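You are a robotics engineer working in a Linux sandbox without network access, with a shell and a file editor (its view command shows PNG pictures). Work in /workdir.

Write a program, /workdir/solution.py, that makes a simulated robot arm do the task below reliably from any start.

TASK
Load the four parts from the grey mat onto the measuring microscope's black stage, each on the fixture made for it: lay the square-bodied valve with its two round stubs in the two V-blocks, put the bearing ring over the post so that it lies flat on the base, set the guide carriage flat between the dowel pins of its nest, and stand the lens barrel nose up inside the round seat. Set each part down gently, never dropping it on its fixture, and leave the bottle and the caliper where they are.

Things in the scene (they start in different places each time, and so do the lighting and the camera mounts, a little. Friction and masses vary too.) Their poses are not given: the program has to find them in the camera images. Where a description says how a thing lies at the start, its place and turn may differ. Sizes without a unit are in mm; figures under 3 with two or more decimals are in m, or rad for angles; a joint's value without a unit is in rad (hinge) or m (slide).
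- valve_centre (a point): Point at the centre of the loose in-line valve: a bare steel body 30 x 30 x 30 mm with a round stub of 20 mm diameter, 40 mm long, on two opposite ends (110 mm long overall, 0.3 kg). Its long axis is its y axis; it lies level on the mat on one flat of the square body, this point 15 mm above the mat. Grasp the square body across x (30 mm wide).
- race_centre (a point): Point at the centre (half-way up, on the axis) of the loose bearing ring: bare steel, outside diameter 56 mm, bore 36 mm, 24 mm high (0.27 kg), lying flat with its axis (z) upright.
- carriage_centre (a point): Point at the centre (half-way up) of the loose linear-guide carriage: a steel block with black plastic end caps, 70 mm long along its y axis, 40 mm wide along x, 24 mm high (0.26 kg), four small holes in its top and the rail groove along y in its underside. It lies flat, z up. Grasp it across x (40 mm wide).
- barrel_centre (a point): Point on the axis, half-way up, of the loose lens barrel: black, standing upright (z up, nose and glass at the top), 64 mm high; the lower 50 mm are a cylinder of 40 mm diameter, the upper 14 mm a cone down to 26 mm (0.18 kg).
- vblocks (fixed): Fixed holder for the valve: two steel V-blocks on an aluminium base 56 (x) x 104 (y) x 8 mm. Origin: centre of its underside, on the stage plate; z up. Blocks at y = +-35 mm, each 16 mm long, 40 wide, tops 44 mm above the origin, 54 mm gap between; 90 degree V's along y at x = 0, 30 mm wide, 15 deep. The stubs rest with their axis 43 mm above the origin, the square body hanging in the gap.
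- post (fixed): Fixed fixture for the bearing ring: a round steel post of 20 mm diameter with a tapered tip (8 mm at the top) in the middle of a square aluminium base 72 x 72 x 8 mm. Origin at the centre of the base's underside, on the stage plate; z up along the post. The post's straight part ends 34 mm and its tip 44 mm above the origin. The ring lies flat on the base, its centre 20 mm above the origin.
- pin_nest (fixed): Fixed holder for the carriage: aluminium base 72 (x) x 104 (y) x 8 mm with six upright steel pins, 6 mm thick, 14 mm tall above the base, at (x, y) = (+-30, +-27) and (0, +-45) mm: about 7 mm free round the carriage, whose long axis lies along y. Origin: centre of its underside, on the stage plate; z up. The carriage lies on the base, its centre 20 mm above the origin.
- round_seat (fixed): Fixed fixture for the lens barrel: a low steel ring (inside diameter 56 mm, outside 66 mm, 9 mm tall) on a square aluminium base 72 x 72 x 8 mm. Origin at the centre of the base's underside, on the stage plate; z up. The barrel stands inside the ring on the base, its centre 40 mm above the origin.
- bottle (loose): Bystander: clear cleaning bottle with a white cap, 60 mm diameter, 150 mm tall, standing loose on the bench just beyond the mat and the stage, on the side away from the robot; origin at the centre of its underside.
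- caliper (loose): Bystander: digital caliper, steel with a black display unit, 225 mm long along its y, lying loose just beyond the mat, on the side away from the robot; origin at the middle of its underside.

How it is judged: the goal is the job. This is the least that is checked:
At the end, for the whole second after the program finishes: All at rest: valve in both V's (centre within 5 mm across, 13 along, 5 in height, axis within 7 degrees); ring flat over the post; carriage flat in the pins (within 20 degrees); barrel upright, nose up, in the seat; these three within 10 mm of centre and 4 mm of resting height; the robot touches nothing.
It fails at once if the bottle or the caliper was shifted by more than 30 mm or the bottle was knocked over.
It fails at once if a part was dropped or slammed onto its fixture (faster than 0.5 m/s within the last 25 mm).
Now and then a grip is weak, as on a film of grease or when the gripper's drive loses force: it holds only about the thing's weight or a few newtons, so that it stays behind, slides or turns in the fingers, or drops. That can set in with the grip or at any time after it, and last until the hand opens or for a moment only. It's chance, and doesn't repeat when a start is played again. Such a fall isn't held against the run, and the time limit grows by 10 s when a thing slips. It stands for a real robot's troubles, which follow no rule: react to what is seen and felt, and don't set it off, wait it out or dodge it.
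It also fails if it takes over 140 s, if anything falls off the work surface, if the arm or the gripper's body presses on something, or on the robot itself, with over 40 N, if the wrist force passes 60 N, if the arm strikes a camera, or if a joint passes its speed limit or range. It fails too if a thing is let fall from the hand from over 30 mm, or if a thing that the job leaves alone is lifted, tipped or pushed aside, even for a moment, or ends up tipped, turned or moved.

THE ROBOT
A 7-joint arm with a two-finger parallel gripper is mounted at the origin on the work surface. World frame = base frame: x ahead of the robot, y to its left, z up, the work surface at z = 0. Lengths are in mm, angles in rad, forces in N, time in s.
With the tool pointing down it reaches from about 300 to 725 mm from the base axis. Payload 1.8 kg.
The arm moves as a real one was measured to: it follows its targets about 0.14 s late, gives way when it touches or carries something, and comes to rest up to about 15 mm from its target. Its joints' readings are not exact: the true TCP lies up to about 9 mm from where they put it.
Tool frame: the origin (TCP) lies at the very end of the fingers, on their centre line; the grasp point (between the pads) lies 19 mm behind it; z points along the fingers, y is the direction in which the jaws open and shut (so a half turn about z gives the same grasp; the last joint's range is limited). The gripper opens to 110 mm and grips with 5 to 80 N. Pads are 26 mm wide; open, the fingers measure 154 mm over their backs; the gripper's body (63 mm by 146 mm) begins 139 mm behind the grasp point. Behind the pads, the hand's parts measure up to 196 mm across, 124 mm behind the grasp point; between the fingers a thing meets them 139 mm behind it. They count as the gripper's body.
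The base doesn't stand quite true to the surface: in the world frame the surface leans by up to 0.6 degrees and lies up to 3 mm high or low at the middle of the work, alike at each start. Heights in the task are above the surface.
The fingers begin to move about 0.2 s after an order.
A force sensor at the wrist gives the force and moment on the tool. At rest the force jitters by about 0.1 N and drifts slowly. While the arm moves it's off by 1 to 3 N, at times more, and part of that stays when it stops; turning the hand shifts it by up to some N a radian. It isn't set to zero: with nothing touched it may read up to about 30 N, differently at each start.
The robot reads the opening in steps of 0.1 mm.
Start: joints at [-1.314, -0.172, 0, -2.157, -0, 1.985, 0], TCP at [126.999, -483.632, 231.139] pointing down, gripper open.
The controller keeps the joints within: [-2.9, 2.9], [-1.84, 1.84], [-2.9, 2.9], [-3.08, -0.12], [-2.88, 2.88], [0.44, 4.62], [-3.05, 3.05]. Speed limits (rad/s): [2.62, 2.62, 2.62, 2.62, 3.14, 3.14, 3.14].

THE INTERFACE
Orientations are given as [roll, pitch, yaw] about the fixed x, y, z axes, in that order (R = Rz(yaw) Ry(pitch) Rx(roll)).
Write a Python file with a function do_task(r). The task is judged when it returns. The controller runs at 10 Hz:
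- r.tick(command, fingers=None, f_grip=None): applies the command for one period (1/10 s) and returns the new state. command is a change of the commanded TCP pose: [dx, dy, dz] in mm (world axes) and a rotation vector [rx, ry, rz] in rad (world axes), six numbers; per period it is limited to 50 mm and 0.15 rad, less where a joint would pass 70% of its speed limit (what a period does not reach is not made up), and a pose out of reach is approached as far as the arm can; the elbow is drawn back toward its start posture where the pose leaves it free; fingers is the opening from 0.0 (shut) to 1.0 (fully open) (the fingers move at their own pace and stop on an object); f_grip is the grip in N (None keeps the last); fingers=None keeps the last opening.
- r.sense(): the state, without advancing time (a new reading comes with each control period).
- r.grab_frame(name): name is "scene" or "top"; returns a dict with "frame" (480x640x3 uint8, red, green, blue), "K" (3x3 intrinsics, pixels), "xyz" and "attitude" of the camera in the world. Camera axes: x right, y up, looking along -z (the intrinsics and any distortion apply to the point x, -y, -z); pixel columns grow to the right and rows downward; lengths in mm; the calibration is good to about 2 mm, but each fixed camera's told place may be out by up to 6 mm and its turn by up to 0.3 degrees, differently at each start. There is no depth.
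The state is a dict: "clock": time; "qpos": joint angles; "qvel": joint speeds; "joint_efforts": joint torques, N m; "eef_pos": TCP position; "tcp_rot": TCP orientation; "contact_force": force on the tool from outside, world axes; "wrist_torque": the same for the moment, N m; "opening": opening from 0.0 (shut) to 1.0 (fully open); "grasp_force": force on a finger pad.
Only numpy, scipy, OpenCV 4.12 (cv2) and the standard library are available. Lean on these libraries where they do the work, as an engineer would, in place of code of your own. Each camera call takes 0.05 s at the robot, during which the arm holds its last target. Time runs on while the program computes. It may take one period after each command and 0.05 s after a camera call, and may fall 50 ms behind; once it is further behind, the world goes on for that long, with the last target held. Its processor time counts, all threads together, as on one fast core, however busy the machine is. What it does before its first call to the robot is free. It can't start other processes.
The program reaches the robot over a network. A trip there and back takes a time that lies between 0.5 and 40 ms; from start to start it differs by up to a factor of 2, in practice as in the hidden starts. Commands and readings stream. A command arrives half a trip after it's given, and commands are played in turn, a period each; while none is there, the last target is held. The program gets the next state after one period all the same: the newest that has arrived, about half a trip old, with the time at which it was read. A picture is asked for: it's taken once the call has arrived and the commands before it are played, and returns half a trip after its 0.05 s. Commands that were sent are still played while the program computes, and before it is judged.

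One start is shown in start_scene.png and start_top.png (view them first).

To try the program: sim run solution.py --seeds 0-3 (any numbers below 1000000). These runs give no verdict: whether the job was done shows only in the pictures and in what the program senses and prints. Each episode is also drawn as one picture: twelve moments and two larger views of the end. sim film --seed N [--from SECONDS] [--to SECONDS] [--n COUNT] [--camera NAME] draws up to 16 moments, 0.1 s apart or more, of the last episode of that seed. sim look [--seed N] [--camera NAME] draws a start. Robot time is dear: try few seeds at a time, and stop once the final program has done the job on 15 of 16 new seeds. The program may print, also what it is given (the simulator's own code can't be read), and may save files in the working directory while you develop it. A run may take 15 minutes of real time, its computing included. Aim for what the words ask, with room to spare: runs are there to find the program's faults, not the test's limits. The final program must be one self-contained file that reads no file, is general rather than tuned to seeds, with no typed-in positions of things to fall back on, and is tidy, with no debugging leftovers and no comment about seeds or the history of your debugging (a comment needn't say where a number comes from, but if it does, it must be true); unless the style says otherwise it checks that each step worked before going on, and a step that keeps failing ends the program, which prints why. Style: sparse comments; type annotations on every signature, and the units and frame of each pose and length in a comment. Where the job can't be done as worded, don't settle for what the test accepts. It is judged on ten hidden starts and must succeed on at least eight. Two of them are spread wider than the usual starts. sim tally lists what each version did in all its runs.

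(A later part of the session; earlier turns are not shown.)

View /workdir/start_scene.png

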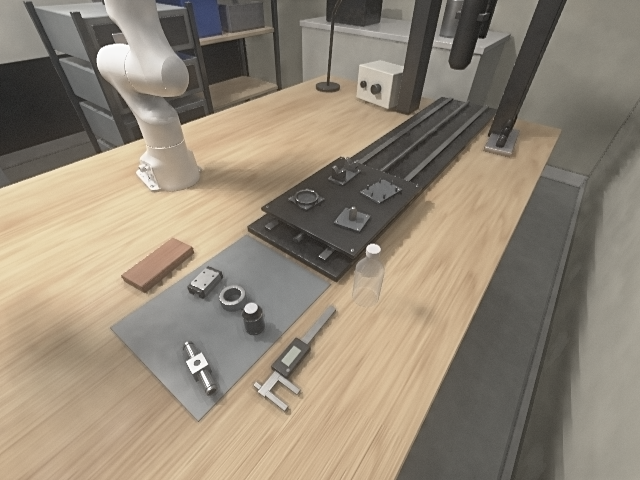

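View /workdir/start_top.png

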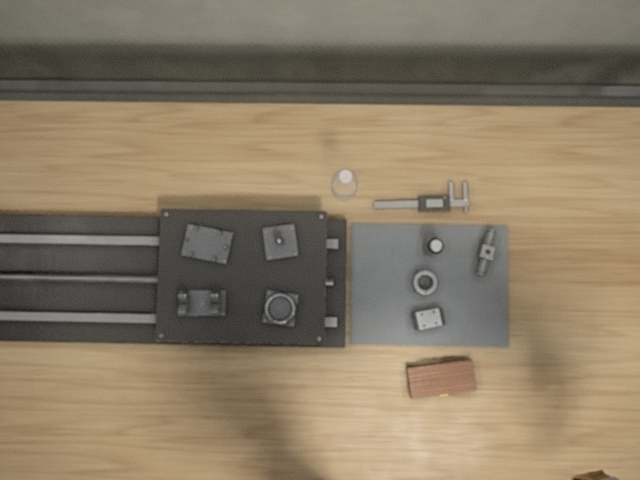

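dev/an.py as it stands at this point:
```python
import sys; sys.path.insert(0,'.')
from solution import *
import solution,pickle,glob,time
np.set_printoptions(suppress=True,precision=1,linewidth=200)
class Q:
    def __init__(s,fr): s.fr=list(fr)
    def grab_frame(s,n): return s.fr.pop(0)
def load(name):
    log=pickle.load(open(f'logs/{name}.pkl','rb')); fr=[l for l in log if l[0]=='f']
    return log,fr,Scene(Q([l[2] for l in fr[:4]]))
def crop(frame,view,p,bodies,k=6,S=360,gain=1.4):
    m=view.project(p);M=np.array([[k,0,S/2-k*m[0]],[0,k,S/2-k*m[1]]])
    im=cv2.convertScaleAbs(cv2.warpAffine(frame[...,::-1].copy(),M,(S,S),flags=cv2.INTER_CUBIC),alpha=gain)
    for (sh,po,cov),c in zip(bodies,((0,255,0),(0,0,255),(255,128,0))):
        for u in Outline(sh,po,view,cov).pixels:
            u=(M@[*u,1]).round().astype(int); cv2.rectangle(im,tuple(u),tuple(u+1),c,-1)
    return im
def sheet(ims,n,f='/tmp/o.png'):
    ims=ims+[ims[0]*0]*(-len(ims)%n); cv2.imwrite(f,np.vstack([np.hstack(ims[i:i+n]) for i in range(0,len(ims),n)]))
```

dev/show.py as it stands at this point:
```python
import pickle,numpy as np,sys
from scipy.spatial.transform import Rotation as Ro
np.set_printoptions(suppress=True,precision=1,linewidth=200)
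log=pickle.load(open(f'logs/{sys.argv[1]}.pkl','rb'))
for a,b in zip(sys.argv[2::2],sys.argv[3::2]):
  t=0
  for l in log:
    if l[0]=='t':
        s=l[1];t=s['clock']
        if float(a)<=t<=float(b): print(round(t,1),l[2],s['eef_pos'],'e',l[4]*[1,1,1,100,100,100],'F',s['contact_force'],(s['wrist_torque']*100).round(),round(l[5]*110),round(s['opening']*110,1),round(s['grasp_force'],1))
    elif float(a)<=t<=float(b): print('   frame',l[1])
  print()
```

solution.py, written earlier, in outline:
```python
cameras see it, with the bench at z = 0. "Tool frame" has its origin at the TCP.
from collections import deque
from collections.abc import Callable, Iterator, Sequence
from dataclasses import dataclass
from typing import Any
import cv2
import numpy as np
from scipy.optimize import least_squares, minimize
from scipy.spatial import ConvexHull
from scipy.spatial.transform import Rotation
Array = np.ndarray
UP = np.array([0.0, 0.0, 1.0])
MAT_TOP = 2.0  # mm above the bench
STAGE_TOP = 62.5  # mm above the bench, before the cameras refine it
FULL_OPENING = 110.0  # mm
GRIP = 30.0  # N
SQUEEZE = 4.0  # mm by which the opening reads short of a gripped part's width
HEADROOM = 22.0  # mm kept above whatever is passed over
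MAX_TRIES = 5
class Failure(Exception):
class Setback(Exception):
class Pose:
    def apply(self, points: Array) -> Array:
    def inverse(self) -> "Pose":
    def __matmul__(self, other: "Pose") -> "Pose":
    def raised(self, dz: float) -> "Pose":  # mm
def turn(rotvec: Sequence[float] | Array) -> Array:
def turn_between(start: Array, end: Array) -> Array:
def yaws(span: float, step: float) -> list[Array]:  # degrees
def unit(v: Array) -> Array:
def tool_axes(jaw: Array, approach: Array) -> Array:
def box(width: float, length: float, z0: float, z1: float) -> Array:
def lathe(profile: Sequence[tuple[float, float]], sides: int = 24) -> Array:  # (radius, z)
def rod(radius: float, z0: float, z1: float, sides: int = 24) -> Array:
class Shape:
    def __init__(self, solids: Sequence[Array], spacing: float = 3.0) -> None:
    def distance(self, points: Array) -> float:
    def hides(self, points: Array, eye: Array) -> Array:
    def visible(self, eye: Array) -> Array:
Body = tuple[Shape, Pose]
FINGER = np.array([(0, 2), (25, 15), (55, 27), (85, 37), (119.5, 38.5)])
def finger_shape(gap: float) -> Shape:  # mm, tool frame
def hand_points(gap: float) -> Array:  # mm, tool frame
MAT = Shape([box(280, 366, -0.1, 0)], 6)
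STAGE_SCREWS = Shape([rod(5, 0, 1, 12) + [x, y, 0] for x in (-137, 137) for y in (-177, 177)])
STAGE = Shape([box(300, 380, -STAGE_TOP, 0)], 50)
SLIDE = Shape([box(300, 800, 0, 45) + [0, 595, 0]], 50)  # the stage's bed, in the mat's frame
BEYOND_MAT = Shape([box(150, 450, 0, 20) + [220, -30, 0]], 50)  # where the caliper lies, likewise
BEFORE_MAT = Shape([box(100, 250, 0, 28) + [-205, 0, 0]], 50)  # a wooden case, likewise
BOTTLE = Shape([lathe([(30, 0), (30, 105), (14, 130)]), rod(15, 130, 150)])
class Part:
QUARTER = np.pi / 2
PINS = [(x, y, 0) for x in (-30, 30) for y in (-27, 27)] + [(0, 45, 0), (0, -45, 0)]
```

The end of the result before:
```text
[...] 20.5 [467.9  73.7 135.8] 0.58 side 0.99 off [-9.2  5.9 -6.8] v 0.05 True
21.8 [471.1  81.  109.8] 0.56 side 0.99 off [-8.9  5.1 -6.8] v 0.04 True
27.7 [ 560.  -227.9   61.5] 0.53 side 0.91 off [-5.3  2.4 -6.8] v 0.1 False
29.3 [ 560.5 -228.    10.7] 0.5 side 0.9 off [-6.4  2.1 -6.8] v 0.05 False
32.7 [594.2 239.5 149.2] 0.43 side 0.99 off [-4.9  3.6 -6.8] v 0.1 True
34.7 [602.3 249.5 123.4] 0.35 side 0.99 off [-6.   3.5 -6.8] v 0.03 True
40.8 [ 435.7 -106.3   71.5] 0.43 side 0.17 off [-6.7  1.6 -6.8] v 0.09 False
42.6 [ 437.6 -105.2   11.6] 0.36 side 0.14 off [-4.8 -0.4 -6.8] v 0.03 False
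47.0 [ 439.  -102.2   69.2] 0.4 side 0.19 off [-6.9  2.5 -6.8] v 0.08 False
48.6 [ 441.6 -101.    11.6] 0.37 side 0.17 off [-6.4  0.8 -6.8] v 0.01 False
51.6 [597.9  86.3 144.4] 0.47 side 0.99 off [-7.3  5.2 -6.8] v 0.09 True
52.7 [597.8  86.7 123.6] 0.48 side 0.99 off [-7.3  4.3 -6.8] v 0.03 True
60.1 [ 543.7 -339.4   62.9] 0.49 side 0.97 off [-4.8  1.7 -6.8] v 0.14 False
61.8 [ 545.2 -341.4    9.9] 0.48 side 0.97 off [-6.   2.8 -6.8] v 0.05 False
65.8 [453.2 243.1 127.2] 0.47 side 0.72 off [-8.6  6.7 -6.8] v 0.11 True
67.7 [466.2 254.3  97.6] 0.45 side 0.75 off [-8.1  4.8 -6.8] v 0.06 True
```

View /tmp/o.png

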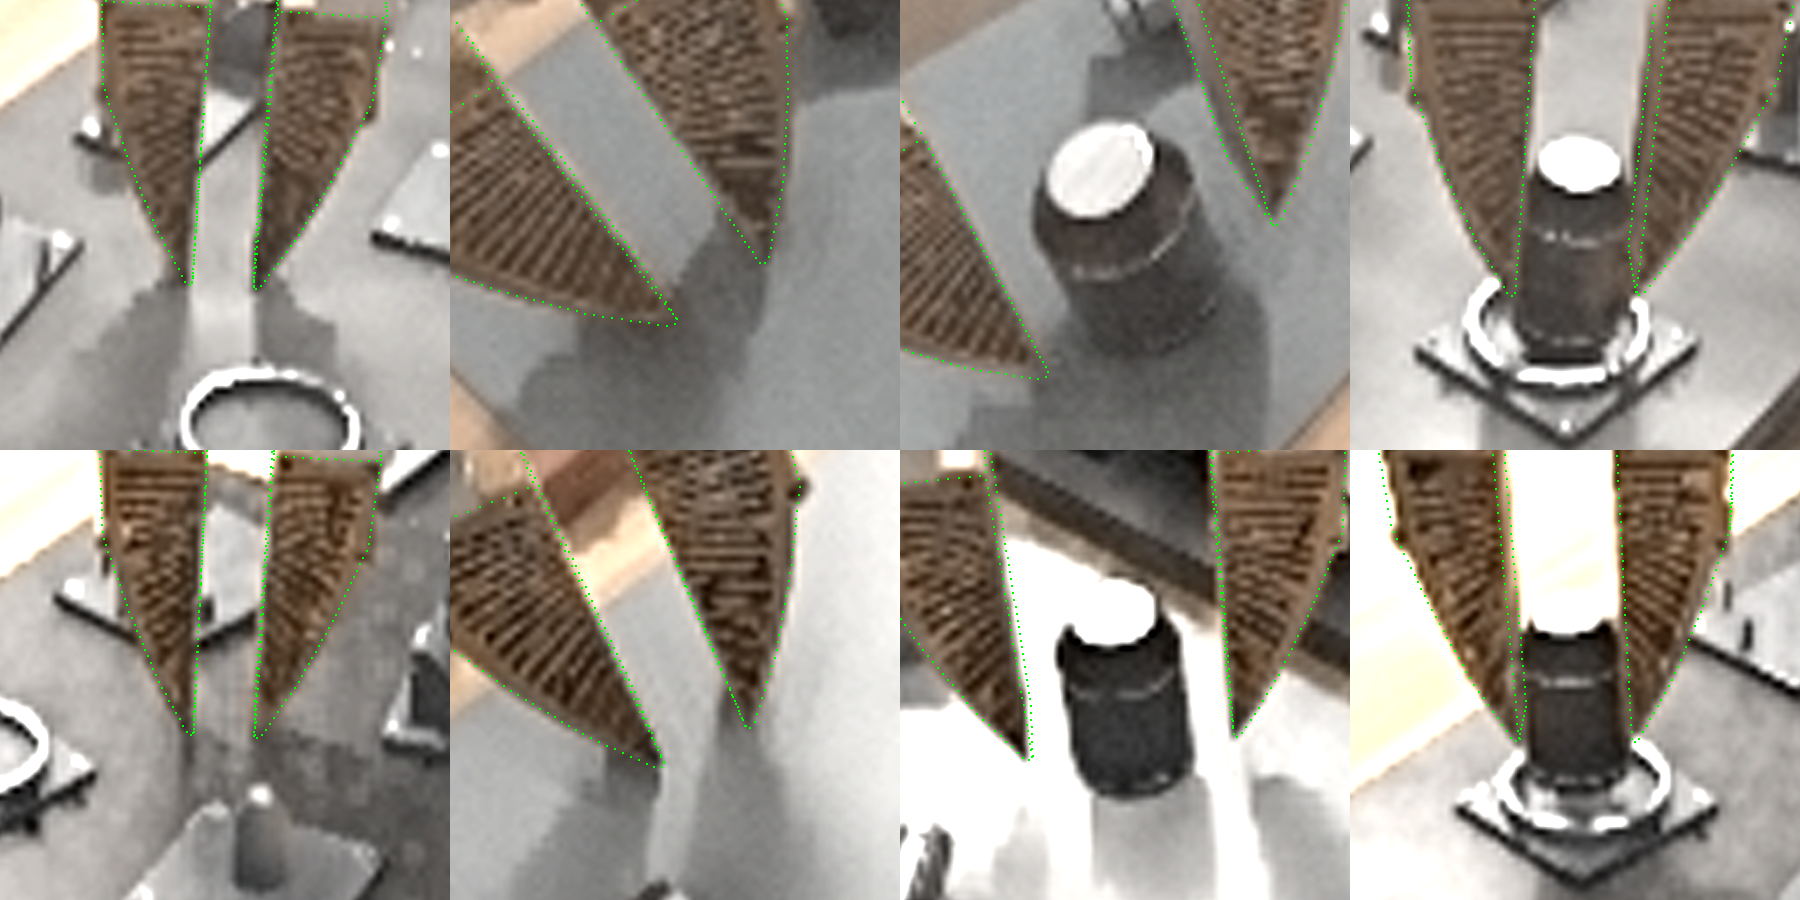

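```bash
cd /workdir; cat > dev/t7.py <<'E'
from an import *
acc={0:[],1:[]}
for name in sys.argv[1:]:
    log,fr,sc=load(name)
    for i,l in enumerate(fr[4:],4):
        if l[1]=='scene' and fr[i-1][1]!='top':
            ex=l[3]; v=View(Q([l[2]]),'scene',sc.side.pose); tool=Pose(*ex['tool']); s=ex['state']
            gap=s['opening']*110+(4 if ex['held'] else 0); sh=finger_shape(gap)
            _,r=Outline(sh,tool,v).sweep(9); score,seen=refine(sh,r,[v],SLIDING)
            eye=seen.inverse().apply(v.pose.p)
            if abs(eye[1])>.3*abs(eye[0]): continue
            Z,Y=np.meshgrid(np.arange(-170,20,.2),np.arange(-15,65,.2),indexing='ij')
            for side in(-1,1):
                P=np.dstack([Y*0+13*np.sign(eye[0]),side*(Y+gap/2),Z])
                acc[int(seen.p[1]>0)].append(cv2.remap(l[2]['frame'][...,::-1].copy(),v.project(seen.apply(P)).astype('f4'),None,cv2.INTER_CUBIC))
ims=[]
for a in (np.mean(acc[0],0),acc[0][0],np.mean(acc[1],0),acc[1][0]):
    im=cv2.convertScaleAbs(a,alpha=1.6)
    for d,t in FINGER: cv2.circle(im,(int((t+15)*5),int((170-d)*5)),2,(0,255,0),-1); cv2.circle(im,(75,int((170-d)*5)),2,(0,255,0),-1)
    im[::50,::10]=(255,255,0); im[::10,25::50]=(255,255,0); ims.append(im)
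sheet(ims,4)
E
python3 dev/t7.py 51196_0 49435_0
```

View /tmp/o.png

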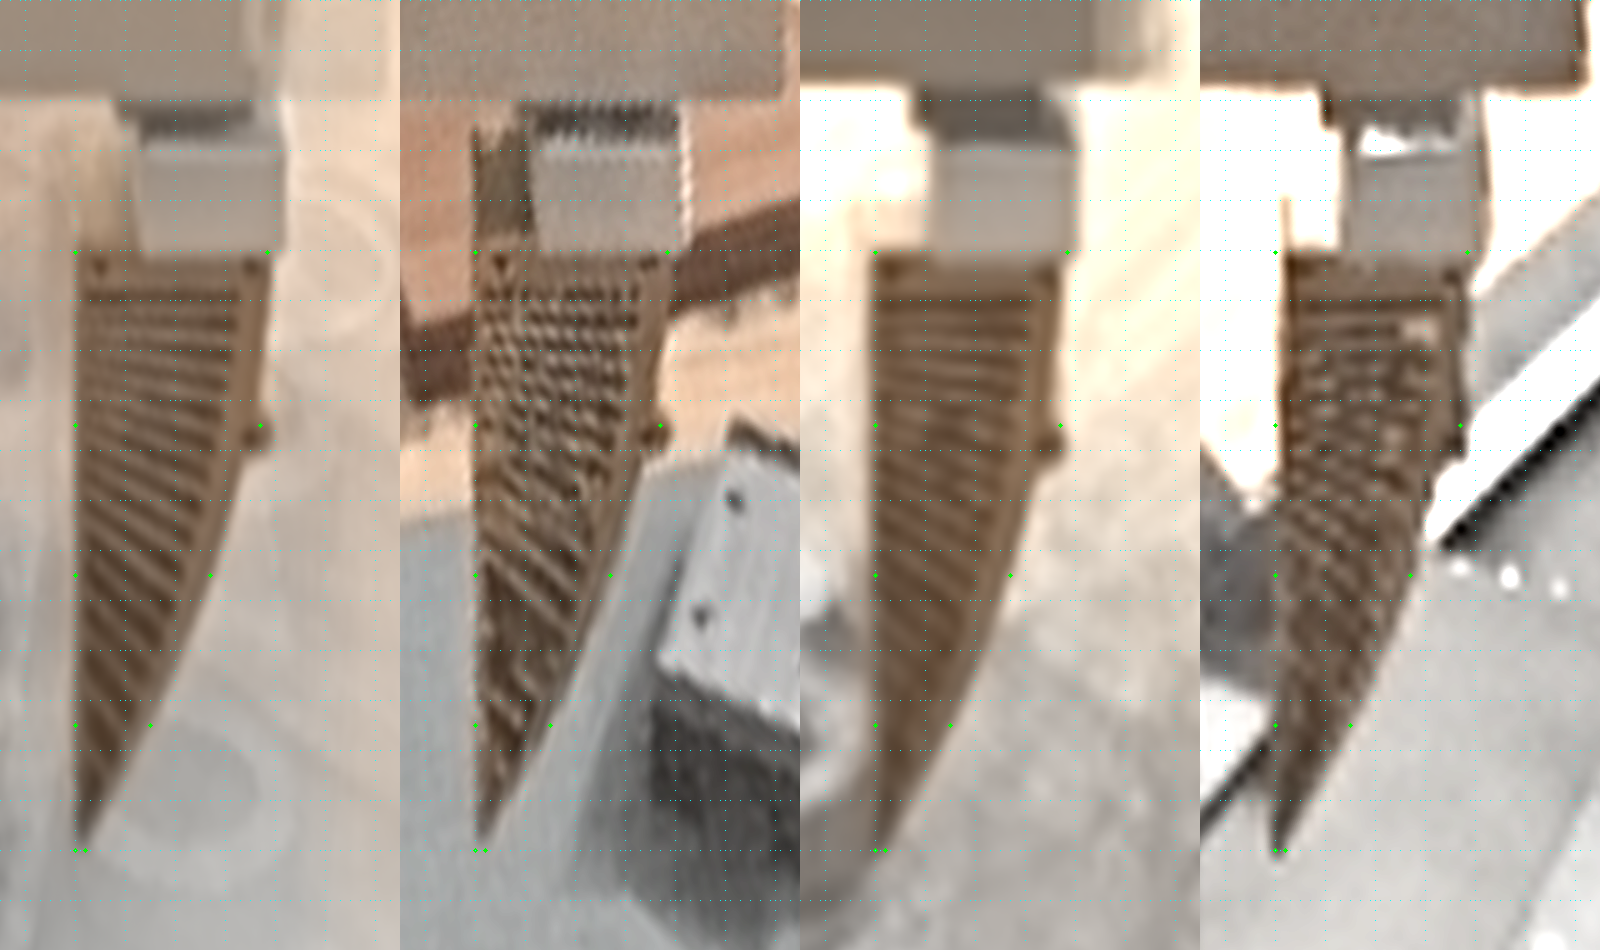

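```bash
cd /workdir; cat > dev/t8.py <<'E'
from an import *
def rd(s): return Pose(s['eef_pos'],Rotation.from_euler('xyz',s['tcp_rot']).as_matrix())
F2=np.array([(0, 2.5), (25, 15), (55, 26.7), (85, 35.5), (119, 39.5)])
def fs2(gap,w=13,hw=14):
    one=[np.array([[x,y,-d] for d,t in F2 for y in (0,t) for x in(-w,w)]),box(2*hw,29,-141,-119)+[0,27,0],box(2*w,5,-86,-80)+[0,36,0]]
    return Shape([(c+[0,gap/2,0])*[1,s,1] for c in one for s in(-1,1)])
runs=[]
for name in sys.argv[1:]:
    log,fr,sc=load(name); first=dict(sc.parts); side=sc.side.pose
    sc.parts={p:Pose(*fr[-1][3]['parts'][p.name]) for p in PARTS}
    sc.robot=Q([l[2] for l in fr[-3:]]); sc.update(); runs.append((log,fr,sc,first,side))
for label,fs in (('old',finger_shape),('new',fs2)):
  for dz in (0,2):
    E=[]
    for log,fr,sc,first,side in runs:
        H=HandEye(); n=0; prev=None; cur=None; lastf=None
        for l in log[4:]:
            if l[0]=='f':
                if l[1]=='scene' and lastf!='top':
                    ex=l[3]; v=View(Q([l[2]]),'scene',side); tool=Pose(*ex['tool']); s=ex['state']
                    sh=fs(s['opening']*110+(4 if ex['held'] else 0))
                    cov=[(cur.shape,tool@ih)] if ex['held'] else []
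                    _,r=Outline(sh,tool,v,cov).sweep(9 if n<1 else 4); score,seen=refine(sh,r,[v],SLIDING,cov); seen=seen.raised(-dz)
                    if n in(1,3): H.observe(s['eef_pos'],UP,(sc.stage.p[2] if n==1 else 2)-s['eef_pos'][2],.5)
                    n+=1
                    ray=unit(seen.p-v.pose.p); ac=unit(np.cross(ray,UP))
                    if score>.3:
                        for d,sg in((ac,1.2),(np.cross(ac,ray),1.2 if abs(ac@seen.R[:,1])>.5 else 4)): H.observe(s['eef_pos'],d,d@(seen.p-s['eef_pos']),sg)
                    if ex['held']:
                        t=Pose(s['eef_pos']+H.offset(s['eef_pos']),tool.R); pp=t@ih; cv=[(sh,t),(cur.fixture,sc.fixtures[cur])]
                        sco,q=refine(cur.shape,Outline(cur.shape,pp,v,cv).sweep(3)[1],[v],SLIDING,cv); vis=q.p-pp.p
                lastf=l[1]
            else:
                s=l[1]; t=rd(s); t=Pose(t.p+H.offset(t.p),t.R)
                if prev is not None and s['grasp_force']>20 and prev['grasp_force']<20 and t.p[1]<-40:
                    cur=min(PARTS,key=lambda p:np.linalg.norm(first[p].p-t.p)); i=t.inverse()@first[cur]; ih=Pose(i.p*[1,0,1],i.R)
                if prev is not None and s['grasp_force']<20 and prev['grasp_force']>20 and t.p[1]>0:
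                    e=(sc.parts[cur].p-(t@ih).p); ray=unit((t.p-side.p)*[1,1,0]); ac=np.cross(ray,UP); E.append([e@ray,e@ac,vis@ray,vis@ac,sco])
                prev=s
    print(label,dz); print(np.array(E).T.round(1), np.mean(E,0),np.std(E,0))
E
python3 dev/t8.py 51196_0 49435_0
```

```text
old 0
[[-7.2 -6.1 -5.1 -4.4 -2.7 -8.6  1.8 -3.8]
 [-2.3 -2.3 -0.5 -1.3 -0.4 -2.1 -2.3 -0.3]
 [-1.7 -6.  -3.9 -3.9 -2.6 -8.9  0.6 -3.7]
 [-0.9 -1.6 -1.4 -1.5 -0.4 -1.8 -2.8 -0.2]
 [ 0.5  0.7  0.2  0.4  0.5  0.3  0.7  0.3]] [-4.5 -1.4 -3.8 -1.3  0.5] [3.  0.9 2.6 0.8 0.2]
old 2
[[-6.1 -5.1 -2.5 -3.2 -2.  -7.2  4.1  0.4]
 [-2.2 -2.4 -0.6 -2.1 -0.6 -2.4 -2.3  0.7]
 [-0.4 -4.6 -0.5 -2.7 -1.7 -6.7  3.3  0.8]
 [-0.7 -1.6 -1.4 -2.3 -0.4 -2.1 -2.7  0.6]
 [ 0.5  0.7  0.2  0.4  0.5  0.3  0.7  0.3]] [-2.7 -1.5 -1.6 -1.3  0.4] [3.5 1.1 2.9 1.  0.2]
new 0
[[-7.  -6.1 -6.1 -4.6 -2.6 -8.9  1.1 -5.8]
 [-2.6 -2.7 -0.6 -1.2 -0.5 -2.2 -2.6 -1.2]
 [-1.2 -6.1 -6.1 -4.1 -2.5 -9.8  0.2 -6.1]
 [-1.1 -2.  -1.4 -1.2 -0.4 -1.8 -2.9 -1.2]
 [ 0.5  0.7  0.2  0.4  0.5  0.3  0.7  0.3]] [-5.  -1.7 -4.5 -1.5  0.5] [2.9 0.9 3.  0.7 0.2]
new 2
[[-5.9 -5.1 -3.4 -3.3 -2.  -7.5  3.5 -1.6]
 [-2.4 -2.8 -0.7 -2.  -0.6 -2.5 -2.6 -0.2]
 [ 0.2 -4.6 -2.9 -2.9 -1.2 -7.5  2.7 -1.2]
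 [-0.9 -2.  -1.4 -2.1 -0.4 -2.5 -2.9  0.1]
 [ 0.5  0.7  0.2  0.4  0.5  0.3  0.7  0.3]] [-3.2 -1.7 -2.2 -1.5  0.4] [3.1 1.  2.9 1.  0.2]
```

```bash
cd /workdir; cat > dev/t9.py <<'E'
from an import *
ims=[]
for name,ts,P in (('49435_0',(27.7,29.3,32.7,34.7),VALVE),('51196_0',(28.4,30.1,33.4,35.4),RING),('51196_0',(16.0,17.4,20.7,22.6),BARREL)):
    log,fr,sc=load(name)
    for l in fr[4:]:
        ex=l[3]; s=ex['state']
        if l[1]=='scene' and min(abs(s['clock']-t) for t in ts)<.06:
            v=View(Q([l[2]]),'scene',sc.side.pose); tool=Pose(*ex['tool']); sh=finger_shape(s['opening']*110+(4 if ex['held'] else 0))
            if not ex['held']: pp=sc.parts[P]; ih=tool.inverse()@pp; ih=Pose(ih.p*[1,0,1],ih.R)
            else: pp=tool@ih
            print(P.name,s['clock'],ih.p,tool.R[:,0].round(2).tolist(),Rotation.from_matrix(tool.R*[1,-1,-1]).as_euler('zyx')*100, refine(P.shape,pp,[v],SLIDING,[(sh,tool)])[1].p-pp.p)
            ims.append(crop(l[2]['frame'],v,pp.p+[0,0,10],[(sh,tool,[(P.shape,pp)]),(P.shape,pp,[(sh,tool)])],7,450,1.2))
sheet(ims,4)
E
python3 dev/t9.py; python3 dev/show.py 49435_0 29.2 30.8
```

View /tmp/o.png

```text
valve 27.6833 [ 1.1 -0.  38.3] [0.54, -0.84, 0.01] [-99.8   1.4  -1.6] [ 0.4 -0.4  0. ]
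valve 29.3417 [  0.5   0.  -12.7] [0.54, -0.84, -0.02] [-100.1    1.1    1.5] [ 0.4 -0.1  0. ]
valve 32.7083 [  0.5   0.  -12.7] [0.3, -0.95, -0.0] [-126.4    0.5    0.1] [ 3.7 -7.5  0. ]
valve 34.675 [  0.5   0.  -12.7] [0.3, -0.95, 0.02] [-126.6    0.5   -2.2] [-1.7  2.9  0. ]
ring 28.3917 [ 3.2 -0.  41.1] [0.7, -0.71, -0.01] [-78.9   2.4  -1.4] [0.1 0.9 0. ]
ring 30.0583 [ 1.7 -0.  -9.7] [0.71, -0.71, -0.01] [-78.8   0.5   0.4] [0.2 0.8 0. ]
ring 33.425 [ 1.7 -0.  -9.7] [0.45, -0.9, -0.0] [-110.9    0.7    0.2] [ 1.4 -4.   0. ]
ring 35.3917 [ 1.7 -0.  -9.7] [0.44, -0.9, 0.02] [-111.3    0.6   -2.6] [ 1.5 -6.3  0. ]
barrel 16.0333 [ 4.4  0.  49.4] [0.97, -0.25, -0.0] [-25.4   0.1   0.4] [0. 0. 0.]
barrel 17.4 [ -0.9   0.  -15.3] [0.97, -0.26, -0.02] [-26.3   1.5   0.5] [0.4 0.1 0. ]
barrel 20.6667 [ -0.9   0.  -15.3] [0.63, -0.78, 0.0] [-89.5  -0.1  -0.1] [-1.3 -1.2  0. ]
barrel 22.6333 [ -0.9   0.  -15.3] [0.61, -0.79, 0.0] [-91.1   0.5  -0.9] [-0.4 -1.   0. ]
29.2 [ 554.7 -226.8    6. ] [ 560.  -227.7   10.4] e [ 0.6 -1.7  2.  -1.3 -1.3  0. ] F [ 0.8 -3.7 -2.2] [ 1. -3. -0.] 54 54.0 0.0
29.3 [ 554.7 -226.8    6. ] [ 560.5 -228.    10.7] e [ 0.4 -1.6  2.  -1.4 -1.2  0.1] F [ 0.6 -4.3 -2.1] [-0. -2. -1.] 54 54.0 0.0
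   frame scene
29.5 [ 554.7 -226.8    6. ] [ 561.4 -228.6   11.4] e [ 0.1 -1.2  1.7 -1.5 -1.1  0.2] F [ 0.9 -4.  -2. ] [-1. -3. -0.] 32 54.0 0.0
29.6 [ 554.7 -226.8    6. ] [ 561.8 -228.6   11.7] e [-0.9 -0.6  1.  -1.7 -0.8  0.3] F [ 1.2 -4.2 -1.8] [-1. -1. -1.] 0 54.0 0.0
29.7 [ 554.7 -226.8    6. ] [ 562.2 -228.5   11.8] e [-1.3 -0.5  0.7 -1.7 -0.7  0.4] F [ 1.2 -4.1 -1.8] [-1. -2. -1.] 0 38.5 0.0
29.8 [ 554.7 -226.8    6. ] [ 562.3 -228.2   11.8] e [-1.6 -0.7  0.6 -1.8 -0.6  0.4] F [ 0.7 -4.2 -2.4] [ 2. -3.  0.] 0 28.1 30.0
29.9 [ 554.7 -226.8    6. ] [ 562.4 -228.2   11.8] e [-1.8 -0.9  0.6 -2.  -0.6  0.4] F [ 0.2 -4.3 -1. ] [-2. 22.  1.] 0 28.1 30.0
30.0 [ 554.7 -226.8    6. ] [ 562.4 -228.2   11.8] e [-1.8 -1.   0.6 -2.1 -0.5  0.4] F [-0.  -4.  -0.4] [-1. 32.  1.] 0 28.1 30.0
30.1 [ 556.6 -225.9    8.9] [ 562.6 -228.1   11.8] e [-1.9 -1.   0.6 -2.2 -0.5  0.5] F [ 0.  -4.7 -2.3] [-17.  18.   0.] 0 28.1 30.0
30.2 [ 556.6 -225.9   16.7] [ 563.1 -227.6   12. ] e [-2.  -1.   0.6 -2.3 -0.4  0.5] F [ 0.6 -4.1 -5.3] [-7. -0. -0.] 0 28.1 30.0
30.3 [ 556.6 -225.9   24.5] [ 564.4 -226.8   12.6] e [-0.7 -0.6  3.3 -2.4 -0.3  0.5] F [ 0.9 -4.1 -5.6] [-3. -2. -0.] 0 28.1 30.0
30.4 [ 556.6 -225.9   28. ] [ 565.9 -226.7   15.2] e [-1.9 -1.4 10.5 -2.3 -0.2  0.1] F [ 1.6 -3.6 -5.9] [-1. -3. -0.] 0 28.1 30.0
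30.5 [ 556.8 -222.6   29.7] [ 567.1 -227.    19.7] e [-3.5 -1.5 15.6 -2.1 -0.1 -0.4] F [ 1.3 -4.7 -5.4] [-5. -4.  0.] 0 28.1 30.0
30.6 [ 557.6 -213.4   34.5] [ 567.8 -226.3   24.6] e [-4.7 -1.2 14.7 -1.8 -0.  -0.8] F [ 0.9 -4.6 -4.5] [-12.   1.  -0.] 0 28.1 30.0
30.7 [ 558.7 -198.7   42.2] [ 569.  -222.7   30. ] e [-5.2  1.3 11.5 -1.6  0.1 -1.3] F [-0.4 -5.5 -5. ] [-19.   3.  -0.] 0 28.1 30.0
```

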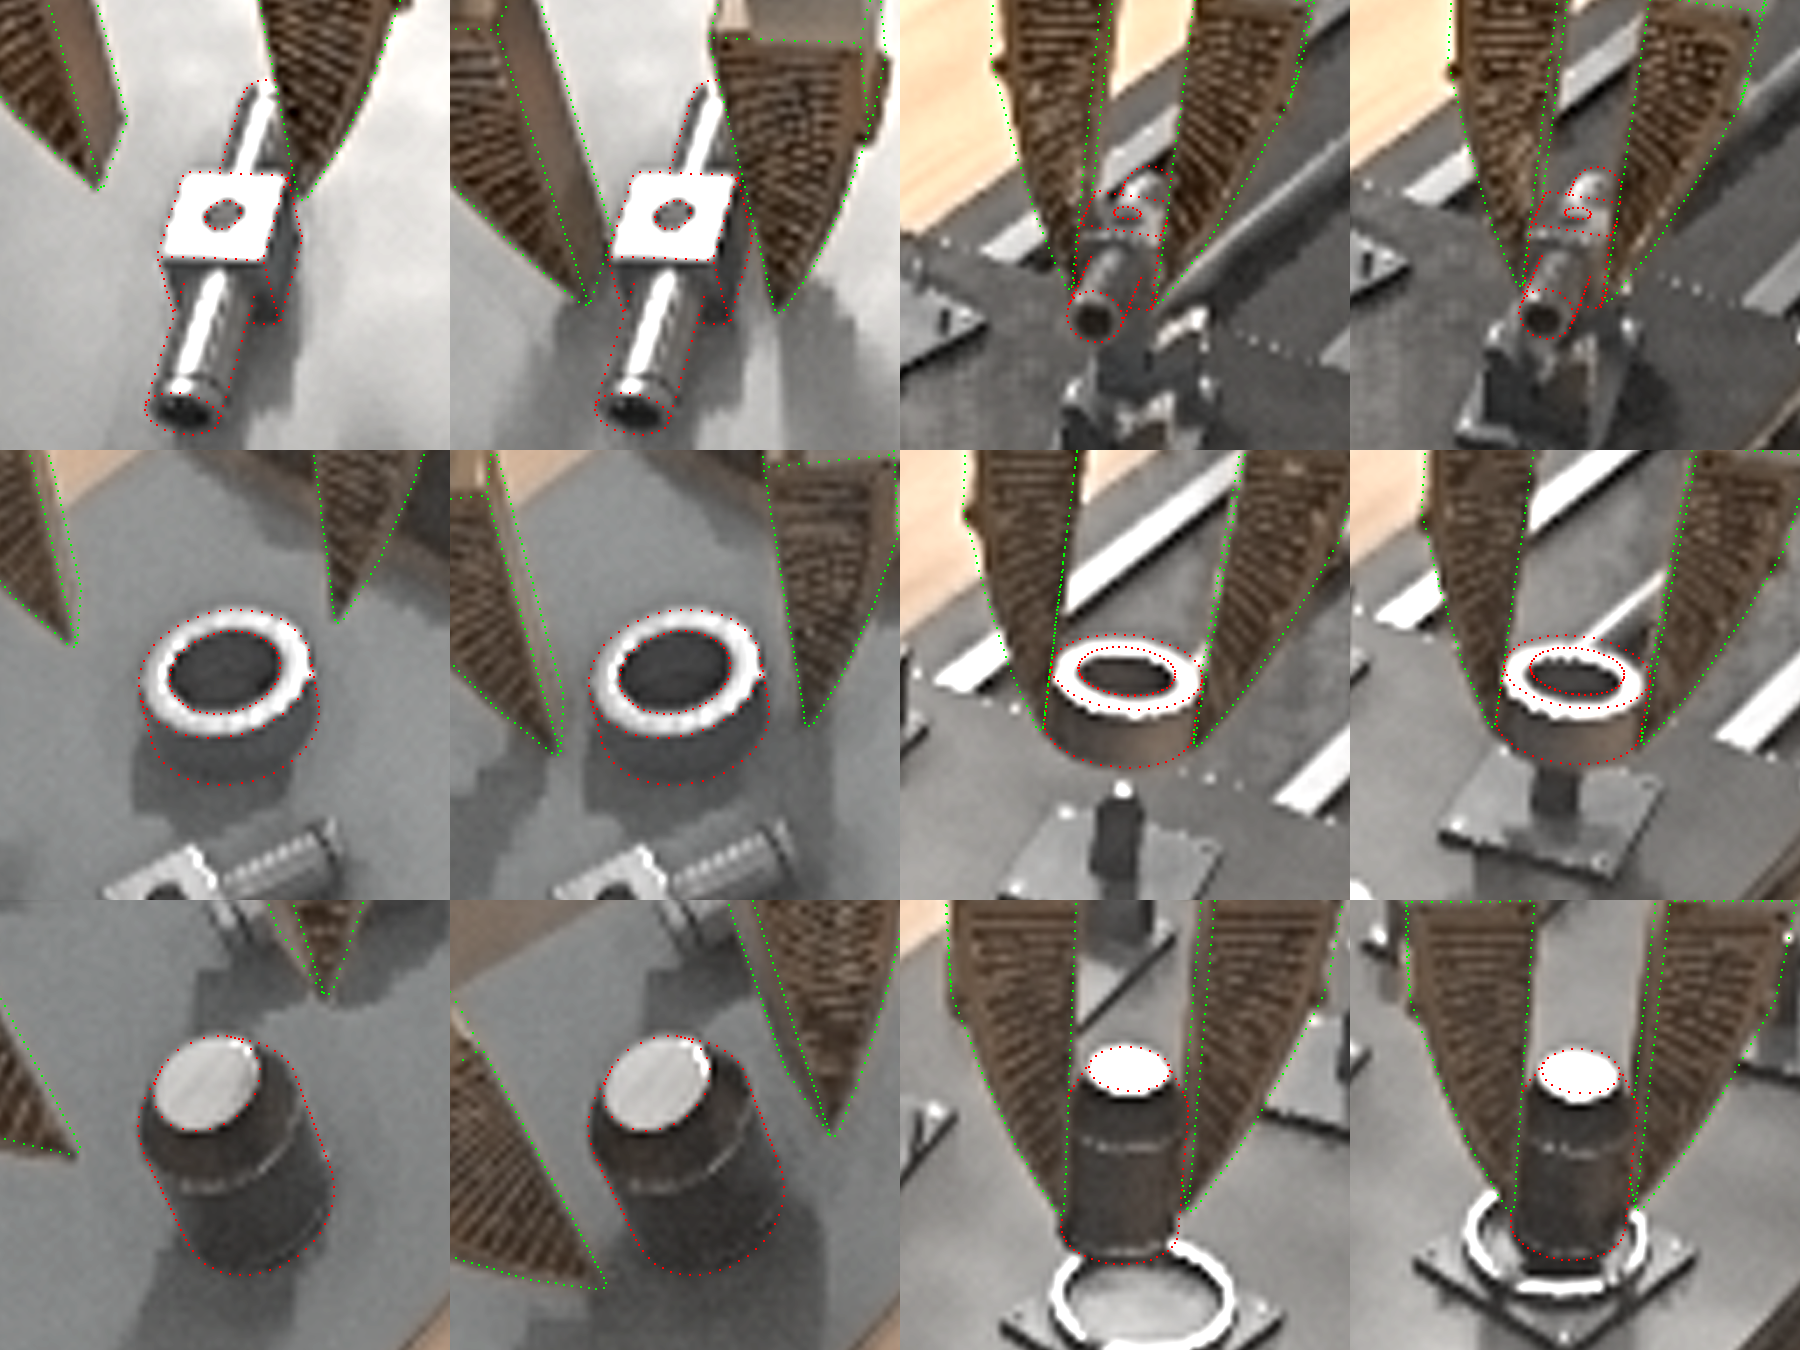

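```bash
cd /workdir; cat > dev/t10.py <<'E'
exec(open('dev/t8.py').read().split('runs=[]')[0])
for name in sys.argv[1:]:
    log,fr,sc=load(name)
    for i,l in enumerate(fr[4:],4):
        if l[1]=='scene' and fr[i-1][1]!='top':
            ex=l[3]; v=View(Q([l[2]]),'scene',sc.side.pose); tool=Pose(*ex['tool']); s=ex['state']
            sh=fs2(s['opening']*110+(4 if ex['held'] else 0))
            _,r=Outline(sh,tool,v).sweep(9); score,seen=refine(sh,r,[v],SLIDING)
            ray=unit((seen.p-v.pose.p)*[1,1,0]); ac=np.cross(ray,UP)
            fr_=np.vstack([SLIDING,np.r_[-ac*70/35/2,ray/2]])
            s2,q=refine(sh,seen,[v],fr_)
            s3,q3=refine(sh,q,[v],np.vstack([fr_,np.eye(6)[5],np.r_[unit(seen.p-v.pose.p)*3,0,0,0]]))
            print(round(s['clock'],1),s['eef_pos'],tool.R[:2,0].round(2).tolist(),round(score,2),round(s2,2),'roll%',round(100*turn_between(seen.R,q.R)@ray,1),'off',v.lift(v.project(q.p),s['eef_pos'][2]-6.8)-s['eef_pos'],'| yaw%',round(100*turn_between(seen.R,q3.R)[2],1),q3.p-s['eef_pos'],ex['held'] is not None)
E
cd /workdir; PYTHONPATH=dev python3 dev/t10.py 51196_0 49435_0
```

```text
Traceback (most recent call last):
  File "/workdir/dev/t10.py", line 1, in <module>
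    exec(open('dev/t8.py').read().split('runs=[]')[0])
    ~~~~^^^^^^^^^^^^^^^^^^^^^^^^^^^^^^^^^^^^^^^^^^^^^^
  File "<string>", line 1, in <module>
  File "/workdir/dev/an.py", line 2, in <module>
    from solution import *
  File "/workdir/solution.py", line 15, in <module>
    import cv2
ModuleNotFoundError: No module named 'cv2'
```

```bash
cd /workdir; python3 dev/t10.py 51196_0 49435_0
```

```text
6.1 [537.3 172.3 124.5] [0.53, -0.85] 0.45 0.47 roll% 2.3 off [-4.7  0.  -6.8] | yaw% -0.4 [-4.7  0.4 -5.6] False
8.4 [540.9 176.1  69.7] [0.53, -0.85] 0.47 0.47 roll% 1.4 off [-5.2  1.2 -6.8] | yaw% -3.2 [-5.4  3.2 -7.4] False
11.6 [ 491.2 -353.7   62. ] [0.98, -0.18] 0.45 0.45 roll% -0.6 off [-6.9  0.7 -6.8] | yaw% -1.1 [-3.4  0.3 -3.4] False
14.1 [ 495.3 -361.6    8.6] [0.98, -0.18] 0.4 0.4 roll% 0.3 off [-7.4 -0.3 -6.8] | yaw% 0.7 [-7.3 -0.4 -6.4] False
16.0 [ 613.5 -312.4   90.1] [0.97, -0.25] 0.37 0.37 roll% 0.1 off [-4.7 -1.6 -6.8] | yaw% 0.1 [-4.3 -1.8 -6.2] False
17.4 [ 617.8 -311.7   25.9] [0.97, -0.26] 0.31 0.31 roll% 0.3 off [-5.4 -1.6 -6.8] | yaw% -1.2 [-4.7 -1.4 -6.6] False
20.7 [611.7  80.8 134.8] [0.63, -0.78] 0.4 0.4 roll% 0.2 off [-4.   0.9 -6.8] | yaw% 0.0 [-12.9  14.9 -16.4] True
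22.6 [622.9  88.  109.2] [0.61, -0.79] 0.34 0.34 roll% 0.7 off [-5.6  2.7 -6.8] | yaw% 2.8 [-10.5  11.5 -13.5] True
28.4 [ 512.  -136.2   62.2] [0.7, -0.71] 0.41 0.42 roll% 0.9 off [-7.5  0.8 -6.8] | yaw% 0.0 [-1.7 -3.2 -0.6] False
30.1 [ 514.5 -136.2   10.7] [0.71, -0.71] 0.4 0.41 roll% 1.5 off [-7.6 -0.1 -6.8] | yaw% -0.0 [-2.3 -3.8 -0.3] False
33.4 [606.1 255.5 148.9] [0.45, -0.9] 0.46 0.49 roll% 2.3 off [-5.2  6.  -6.8] | yaw% -3.4 [ -8.9  14.8 -11.1] True
35.4 [608.5 263.8 118.1] [0.44, -0.9] 0.41 0.44 roll% 3.1 off [-5.4  3.  -6.8] | yaw% -3.4 [-11.9  20.5 -15.2] True
42.6 [ 569.5 -213.    62.5] [-0.32, -0.95] 0.29 0.3 roll% -0.9 off [-5.4 -0.5 -6.8] | yaw% 1.8 [-22.7  10.2 -31.2] False
44.3 [ 570.6 -211.8   11.4] [-0.34, -0.94] 0.18 0.21 roll% -5.9 off [-3.3  0.5 -6.8] | yaw% 2.0 [-0.3 -1.3 -2.6] False
47.8 [457.9 252.5 155.3] [0.07, -1.0] 0.47 0.48 roll% 1.7 off [-6.9  5.9 -6.8] | yaw% -0.0 [-7.3  6.5 -7.2] True
49.7 [466.7 266.2 123.6] [0.08, -1.0] 0.46 0.48 roll% 2.1 off [-7.4  4.8 -6.8] | yaw% 0.4 [-16.6  19.1 -14. ] True
56.2 [ 445.  -256.    63.8] [0.8, -0.59] 0.41 0.42 roll% 0.7 off [-7.7  1.1 -6.8] | yaw% -0.9 [-1.5 -0.7 -1.1] False
57.9 [ 447.1 -257.     8.4] [0.81, -0.58] 0.37 0.38 roll% 1.1 off [-8.3  0.6 -6.8] | yaw% -0.7 [-3.2 -0.7 -1.7] False
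60.9 [457.   78.1 125.5] [0.2, -0.98] 0.44 0.45 roll% 1.3 off [-8.6  3.7 -6.8] | yaw% -2.7 [-12.3   8.2  -9.8] True
62.9 [469.6  93.9  96.8] [0.17, -0.99] 0.44 0.44 roll% 0.6 off [-7.5  3.8 -6.8] | yaw% -0.7 [-15.8  12.7 -13.7] True
6.2 [522.8 173.3 124.5] [0.53, -0.85] 0.56 0.59 roll% 1.8 off [-7.3  1.9 -6.8] | yaw% 2.4 [-5.5 -0.7 -4.2] False
8.4 [527.3 177.   69.5] [0.54, -0.84] 0.5 0.5 roll% 1.5 off [-8.8  3.9 -6.8] | yaw% -5.0 [-5.5  1.2 -5.1] False
11.3 [ 448.1 -263.4   64.3] [0.93, -0.37] 0.45 0.45 roll% -0.2 off [-7.5  3.7 -6.8] | yaw% -1.1 [-3.   2.  -2.9] False
13.8 [ 454.9 -275.8    7.8] [0.93, -0.37] 0.41 0.41 roll% 0.1 off [-8.1  4.  -6.8] | yaw% -2.3 [-2.3  1.8 -0.4] False
15.9 [ 539.7 -112.1   97.7] [0.72, -0.69] 0.45 0.45 roll% 0.8 off [-7.3  2.6 -6.8] | yaw% 0.2 [-8.4  3.1 -7.6] False
17.8 [ 550.4 -109.2   25.9] [0.7, -0.71] 0.46 0.47 roll% 0.8 off [-7.6  2.6 -6.8] | yaw% -0.3 [-5.6  0.9 -4.4] False
20.5 [467.9  73.7 135.8] [0.57, -0.82] 0.56 0.56 roll% 1.0 off [-9.9  5.8 -6.8] | yaw% -1.5 [-20.8  18.4 -13.9] True
21.8 [471.1  81.  109.8] [0.55, -0.83] 0.51 0.52 roll% 1.9 off [-10.4   3.5  -6.8] | yaw% -0.5 [-23.   18.8 -16. ] True
27.7 [ 560.  -227.9   61.5] [0.54, -0.84] 0.48 0.49 roll% 1.2 off [-7.3  2.5 -6.8] | yaw% -0.5 [-3.9  0.9 -3.3] False
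29.3 [ 560.5 -228.    10.7] [0.54, -0.84] 0.46 0.46 roll% 0.5 off [-7.   2.5 -6.8] | yaw% -0.1 [-4.2  1.1 -3.3] False
32.7 [594.2 239.5 149.2] [0.3, -0.95] 0.42 0.42 roll% -0.1 off [-5.5  5.8 -6.8] | yaw% 2.1 [-15.7  25.1 -15.7] True
34.7 [602.3 249.5 123.4] [0.3, -0.95] 0.33 0.37 roll% 3.4 off [-8.4  3.9 -6.8] | yaw% 1.8 [-15.9  20.5 -15.1] True
40.8 [ 435.7 -106.3   71.5] [-0.43, -0.9] 0.39 0.39 roll% 0.4 off [-6.5  1.2 -6.8] | yaw% 1.8 [-23.8  14.1 -21.1] False
42.6 [ 437.6 -105.2   11.6] [-0.47, -0.88] 0.33 0.33 roll% -1.1 off [-4.3  0.5 -6.8] | yaw% 2.5 [-23.   14.1 -22.8] False
47.0 [ 439.  -102.2   69.2] [-0.42, -0.91] 0.38 0.38 roll% 0.0 off [-8.4  3.2 -6.8] | yaw% 1.3 [-15.1   8.6 -13.1] False
48.6 [ 441.6 -101.    11.6] [-0.45, -0.89] 0.31 0.31 roll% 1.8 off [-6.7  0.2 -6.8] | yaw% 2.7 [-29.1  18.5 -30. ] False
51.6 [597.9  86.3 144.4] [0.6, -0.8] 0.45 0.45 roll% 1.6 off [-8.6  4.1 -6.8] | yaw% -0.6 [-16.2  17.6 -14.2] True
52.7 [597.8  86.7 123.6] [0.63, -0.77] 0.43 0.44 roll% 1.4 off [-8.1  2.8 -6.8] | yaw% -4.1 [-18.7  23.  -17.8] True
60.1 [ 543.7 -339.4   62.9] [1.0, -0.07] 0.39 0.39 roll% -0.1 off [-6.6  2.4 -6.8] | yaw% 1.0 [-0.9  0.8 -0.4] False
61.8 [ 545.2 -341.4    9.9] [1.0, -0.06] 0.41 0.41 roll% -0.2 off [-6.8  3.4 -6.8] | yaw% -0.2 [-7.5  3.5 -7.4] False
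65.8 [453.2 243.1 127.2] [0.17, 0.98] 0.46 0.47 roll% 1.7 off [-10.3   6.5  -6.8] | yaw% 1.1 [-24.   27.  -16.5] True
67.7 [466.2 254.3  97.6] [0.15, 0.99] 0.43 0.43 roll% 0.8 off [-9.4  6.  -6.8] | yaw% 0.6 [-21.2  23.6 -15.7] True
```

```bash
cd /workdir; python3 - <<'E'
s=open('dev/t8.py').read()
s=s.replace("(4 if ex['held'] else 0)","(SQ if ex['held'] else 0)").replace("for dz in (0,2):","for dz,SQ,TI in ((0,0,0),(0,0,.017),(0,1.5,.017),(1,0,.017)):")
s=s.replace("tool=Pose(*ex['tool']); s=ex['state']","tool=Pose(*ex['tool']); s=ex['state']; tool=Pose(tool.p,turn(TI*unit(np.cross(UP,tool.p)))@tool.R)")
s=s.replace("print(label,dz); print(np.array(E).T.round(1), np","print(label,dz,SQ,TI); print(np.array(E).T[:3].round(1), np")
open('dev/t8.py','w').write(s)
E
python3 dev/t8.py 51196_0 49435_0
```

```text
old 0 0 0
[[-6.6 -5.3 -4.2 -3.6 -2.1 -7.1  2.9 -2.4]
 [-1.4 -2.7 -1.  -1.3 -0.6 -2.2 -2.1 -1. ]
 [-0.3 -5.1 -2.7 -2.7 -1.6 -6.4  2.7 -1.8]] [-3.6 -1.5 -2.2 -1.3  0.5] [3.  0.7 2.6 0.9 0.2]
old 0 0 0.017
[[-5.7 -4.4 -4.4 -3.3 -2.  -6.5  1.8 -4.9]
 [-0.6 -1.7  0.3  0.4  0.6 -0.7 -0.9 -0.7]
 [ 1.  -3.7 -2.2 -2.3 -0.6 -5.6  2.4 -5.5]] [-3.7 -0.4 -2.1 -0.2  0.5] [2.4 0.7 2.7 1.  0.2]
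old 0 1.5 0.017
[[-6.1 -4.7 -4.8 -3.6 -2.1 -6.7  1.5 -5.3]
 [-0.7 -1.5  0.4  0.4  0.7 -0.8 -0.9 -0.4]
 [ 0.4 -4.1 -2.7 -2.8 -0.8 -6.1  1.7 -5.8]] [-4.  -0.4 -2.5 -0.3  0.4] [2.5 0.7 2.6 0.8 0.2]
old 1 0 0.017
[[-5.2 -3.9 -3.1 -2.7 -1.6 -5.8  3.  -2.8]
 [-0.6 -1.7  0.3  0.   0.5 -0.9 -0.9 -0.2]
 [ 1.4 -2.9 -0.6 -1.7 -0.4 -4.5  3.6 -3. ]] [-2.8 -0.4 -1.  -0.3  0.5] [2.5 0.7 2.5 0.9 0.2]
new 0 0 0
[[-6.8 -5.7 -5.7 -4.1 -2.5 -7.7  2.  -4.8]
 [-2.2 -2.9 -0.8 -1.2 -0.6 -2.3 -2.5 -1.6]
 [-0.4 -5.4 -5.4 -3.4 -2.  -7.2  1.9 -4.8]] [-4.4 -1.8 -3.3 -1.7  0.5] [2.8 0.8 2.8 0.7 0.2]
new 0 0 0.017
[[-5.4 -4.2 -6.  -3.2 -1.8 -6.2  1.1 -6.7]
 [-1.  -1.5  0.5  1.2  0.8 -0.5 -1.  -1.4]
 [ 1.1 -3.8 -5.4 -2.4 -1.1 -5.6  1.7 -7. ]] [-4.  -0.4 -2.8 -0.4  0.5] [2.5 1.  3.  1.  0.2]
new 0 1.5 0.017
[[-5.5 -4.4 -6.1 -3.4 -1.9 -6.6  0.8 -7. ]
 [-1.2 -1.5  0.5  1.2  0.9 -0.6 -1.  -1.2]
 [ 0.7 -4.2 -5.2 -2.5 -0.4 -6.6  0.7 -7.3]] [-4.3 -0.4 -3.1 -0.2  0.5] [2.5 1.  3.  0.9 0.2]
new 1 0 0.017
[[-4.8 -3.7 -4.7 -2.6 -1.5 -5.5  2.3 -4.6]
 [-0.9 -1.5  0.5  0.8  0.7 -0.7 -1.  -0.9]
 [ 1.7 -3.2 -3.4 -1.8 -0.7 -4.4  2.8 -4.8]] [-3.1 -0.4 -1.7 -0.3  0.5] [2.4 0.8 2.6 0.9 0.2]
```

```bash
cd /workdir; cat > dev/t11.py <<'E'
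from an import *
import solution
def mk(gam,sig,c0,sat):
    def init(self,robot,name,pose=None,frames=1):
        shots=[robot.grab_frame(name) for _ in range(frames)]
        self.K=np.asarray(shots[0]["K"],float)
        axes=Rotation.from_euler("xyz",shots[0]["attitude"]).as_matrix()*[1,-1,-1]
        self.pose=pose or Pose(np.asarray(shots[0]["xyz"],float),axes)
        image=np.mean([shot["frame"] for shot in shots],axis=0,dtype=np.float32)/255
        if gam==0: im=cv2.log(image+40/255); nrm=1
        else:
            im=image**gam; nrm=(cv2.GaussianBlur(im,(0,0),sig)+c0)*gam
        im=cv2.GaussianBlur(im,(0,0),.6)
        gx,gy=(cv2.Scharr(im,-1,*o,scale=1/32)/nrm for o in((1,0),(0,1)))
        grey=np.full((1,3),1/3)
        c,s=cv2.transform(gx*gx-gy*gy,grey),cv2.transform(2*gx*gy,grey)
        st=np.sqrt(cv2.magnitude(c,s))+1e-6
        self.edges=(cv2.merge([c,s])/(st*(st+sat))[...,None]).astype('f4')
    View.__init__=init
a=[float(x) for x in sys.argv[1].split(',')]; mk(*a); print('=====',a); sys.argv.pop(1)
src=open('dev/t8.py').read().replace("((0,0,0),(0,0,.017),(0,1.5,.017),(1,0,.017))","((0,0,.017),)")
exec(src)
E
for a in 1,3,.15,.06 2.2,3,.05,.06 2.2,6,.05,.12 1,6,.15,.12; do OMP_NUM_THREADS=1 python3 dev/t11.py $a 51196_0 49435_0 > /tmp/r_$a.txt & done; wait; cat /tmp/r_*.txt
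```

```text
===== [1.0, 3.0, 0.15, 0.06]
old 0 0 0.017
[[-5.8 -4.3 -4.4 -3.2 -2.2 -6.2  1.8 -4.6]
 [-0.5 -1.5  0.2  0.4  0.5 -0.8 -0.8 -0.6]
 [ 0.7 -3.6 -1.8 -2.2 -0.8 -5.5  2.4 -5. ]] [-3.6 -0.4 -2.  -0.4  0.4] [2.4 0.6 2.5 0.8 0.2]
new 0 0 0.017
[[-5.7 -4.3 -6.2 -3.5 -2.1 -6.3  1.1 -6.7]
 [-0.8 -1.4  0.5  1.2  0.7 -0.6 -0.9 -1.3]
 [ 0.7 -3.9 -5.6 -2.6 -0.6 -5.7  1.4 -6.8]] [-4.2 -0.3 -2.9 -0.4  0.5] [2.5 0.9 2.9 0.9 0.2]
===== [1.0, 6.0, 0.15, 0.12]
old 0 0 0.017
[[-5.7 -4.2 -4.  -3.2 -2.  -5.8  2.6 -4.2]
 [-0.5 -1.5  0.5  0.2  0.6 -0.6 -1.1 -0.8]
 [ 0.7 -3.3 -1.2 -2.1 -0.5 -5.3  3.1 -4.4]] [-3.3 -0.4 -1.6 -0.5  0.4] [2.5 0.7 2.6 0.7 0.2]
new 0 0 0.017
[[-4.8 -4.2 -5.5 -3.5 -1.9 -6.1  1.3 -6.8]
 [-1.1 -1.4  1.   0.9  0.7 -0.4 -1.2 -1.6]
 [ 2.1 -4.3 -4.7 -2.8 -0.2 -6.3  1.7 -7.1]] [-3.9 -0.4 -2.7 -0.4  0.4] [2.5 1.  3.3 0.8 0.2]
===== [2.2, 3.0, 0.05, 0.06]
old 0 0 0.017
[[-5.7 -4.1 -4.8 -3.4 -2.5 -6.1  1.6 -4.6]
 [-0.5 -1.6  0.1  0.2  0.9 -0.6 -0.9 -1. ]
 [ 0.3 -3.  -1.4 -2.3 -0.1 -5.8  2.2 -4.1]] [-3.7 -0.4 -1.8 -0.4  0.4] [2.3 0.7 2.4 0.9 0.2]
new 0 0 0.017
[[-5.5 -4.5 -6.5 -3.6 -2.6 -6.4  0.6 -7. ]
 [-0.9 -1.4  0.6  1.1  1.  -0.4 -1.  -1.8]
 [ 0.6 -4.4 -5.3 -2.7 -0.1 -6.7  1.  -6.4]] [-4.4 -0.4 -3.  -0.4  0.4] [2.4 1.1 2.9 0.8 0.2]
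===== [2.2, 6.0, 0.05, 0.12]
Traceback (most recent call last):
  File "/workdir/dev/t11.py", line 22, in <module>
    exec(src)
    ~~~~^^^^^
  File "<string>", line 9, in <module>
  File "/workdir/dev/an.py", line 10, in load
    return log,fr,Scene(Q([l[2] for l in fr[:4]]))
                  ~~~~~^^^^^^^^^^^^^^^^^^^^^^^^^^^
  File "/workdir/solution.py", line 340, in __init__
    self.find_all([self.top])
    ~~~~~~~~~~~~~^^^^^^^^^^^^
  File "/workdir/solution.py", line 367, in find_all
    self.fixtures[part] = self.find(f"{part.name}'s fixture", part.fixture,
                          ~~~~~~~~~^^^^^^^^^^^^^^^^^^^^^^^^^^^^^^^^^^^^^^^^
  File "/workdir/solution.py", line 355, in find
    raise Failure(f"cannot find the {name}")
solution.Failure: cannot find the valve's fixture
```

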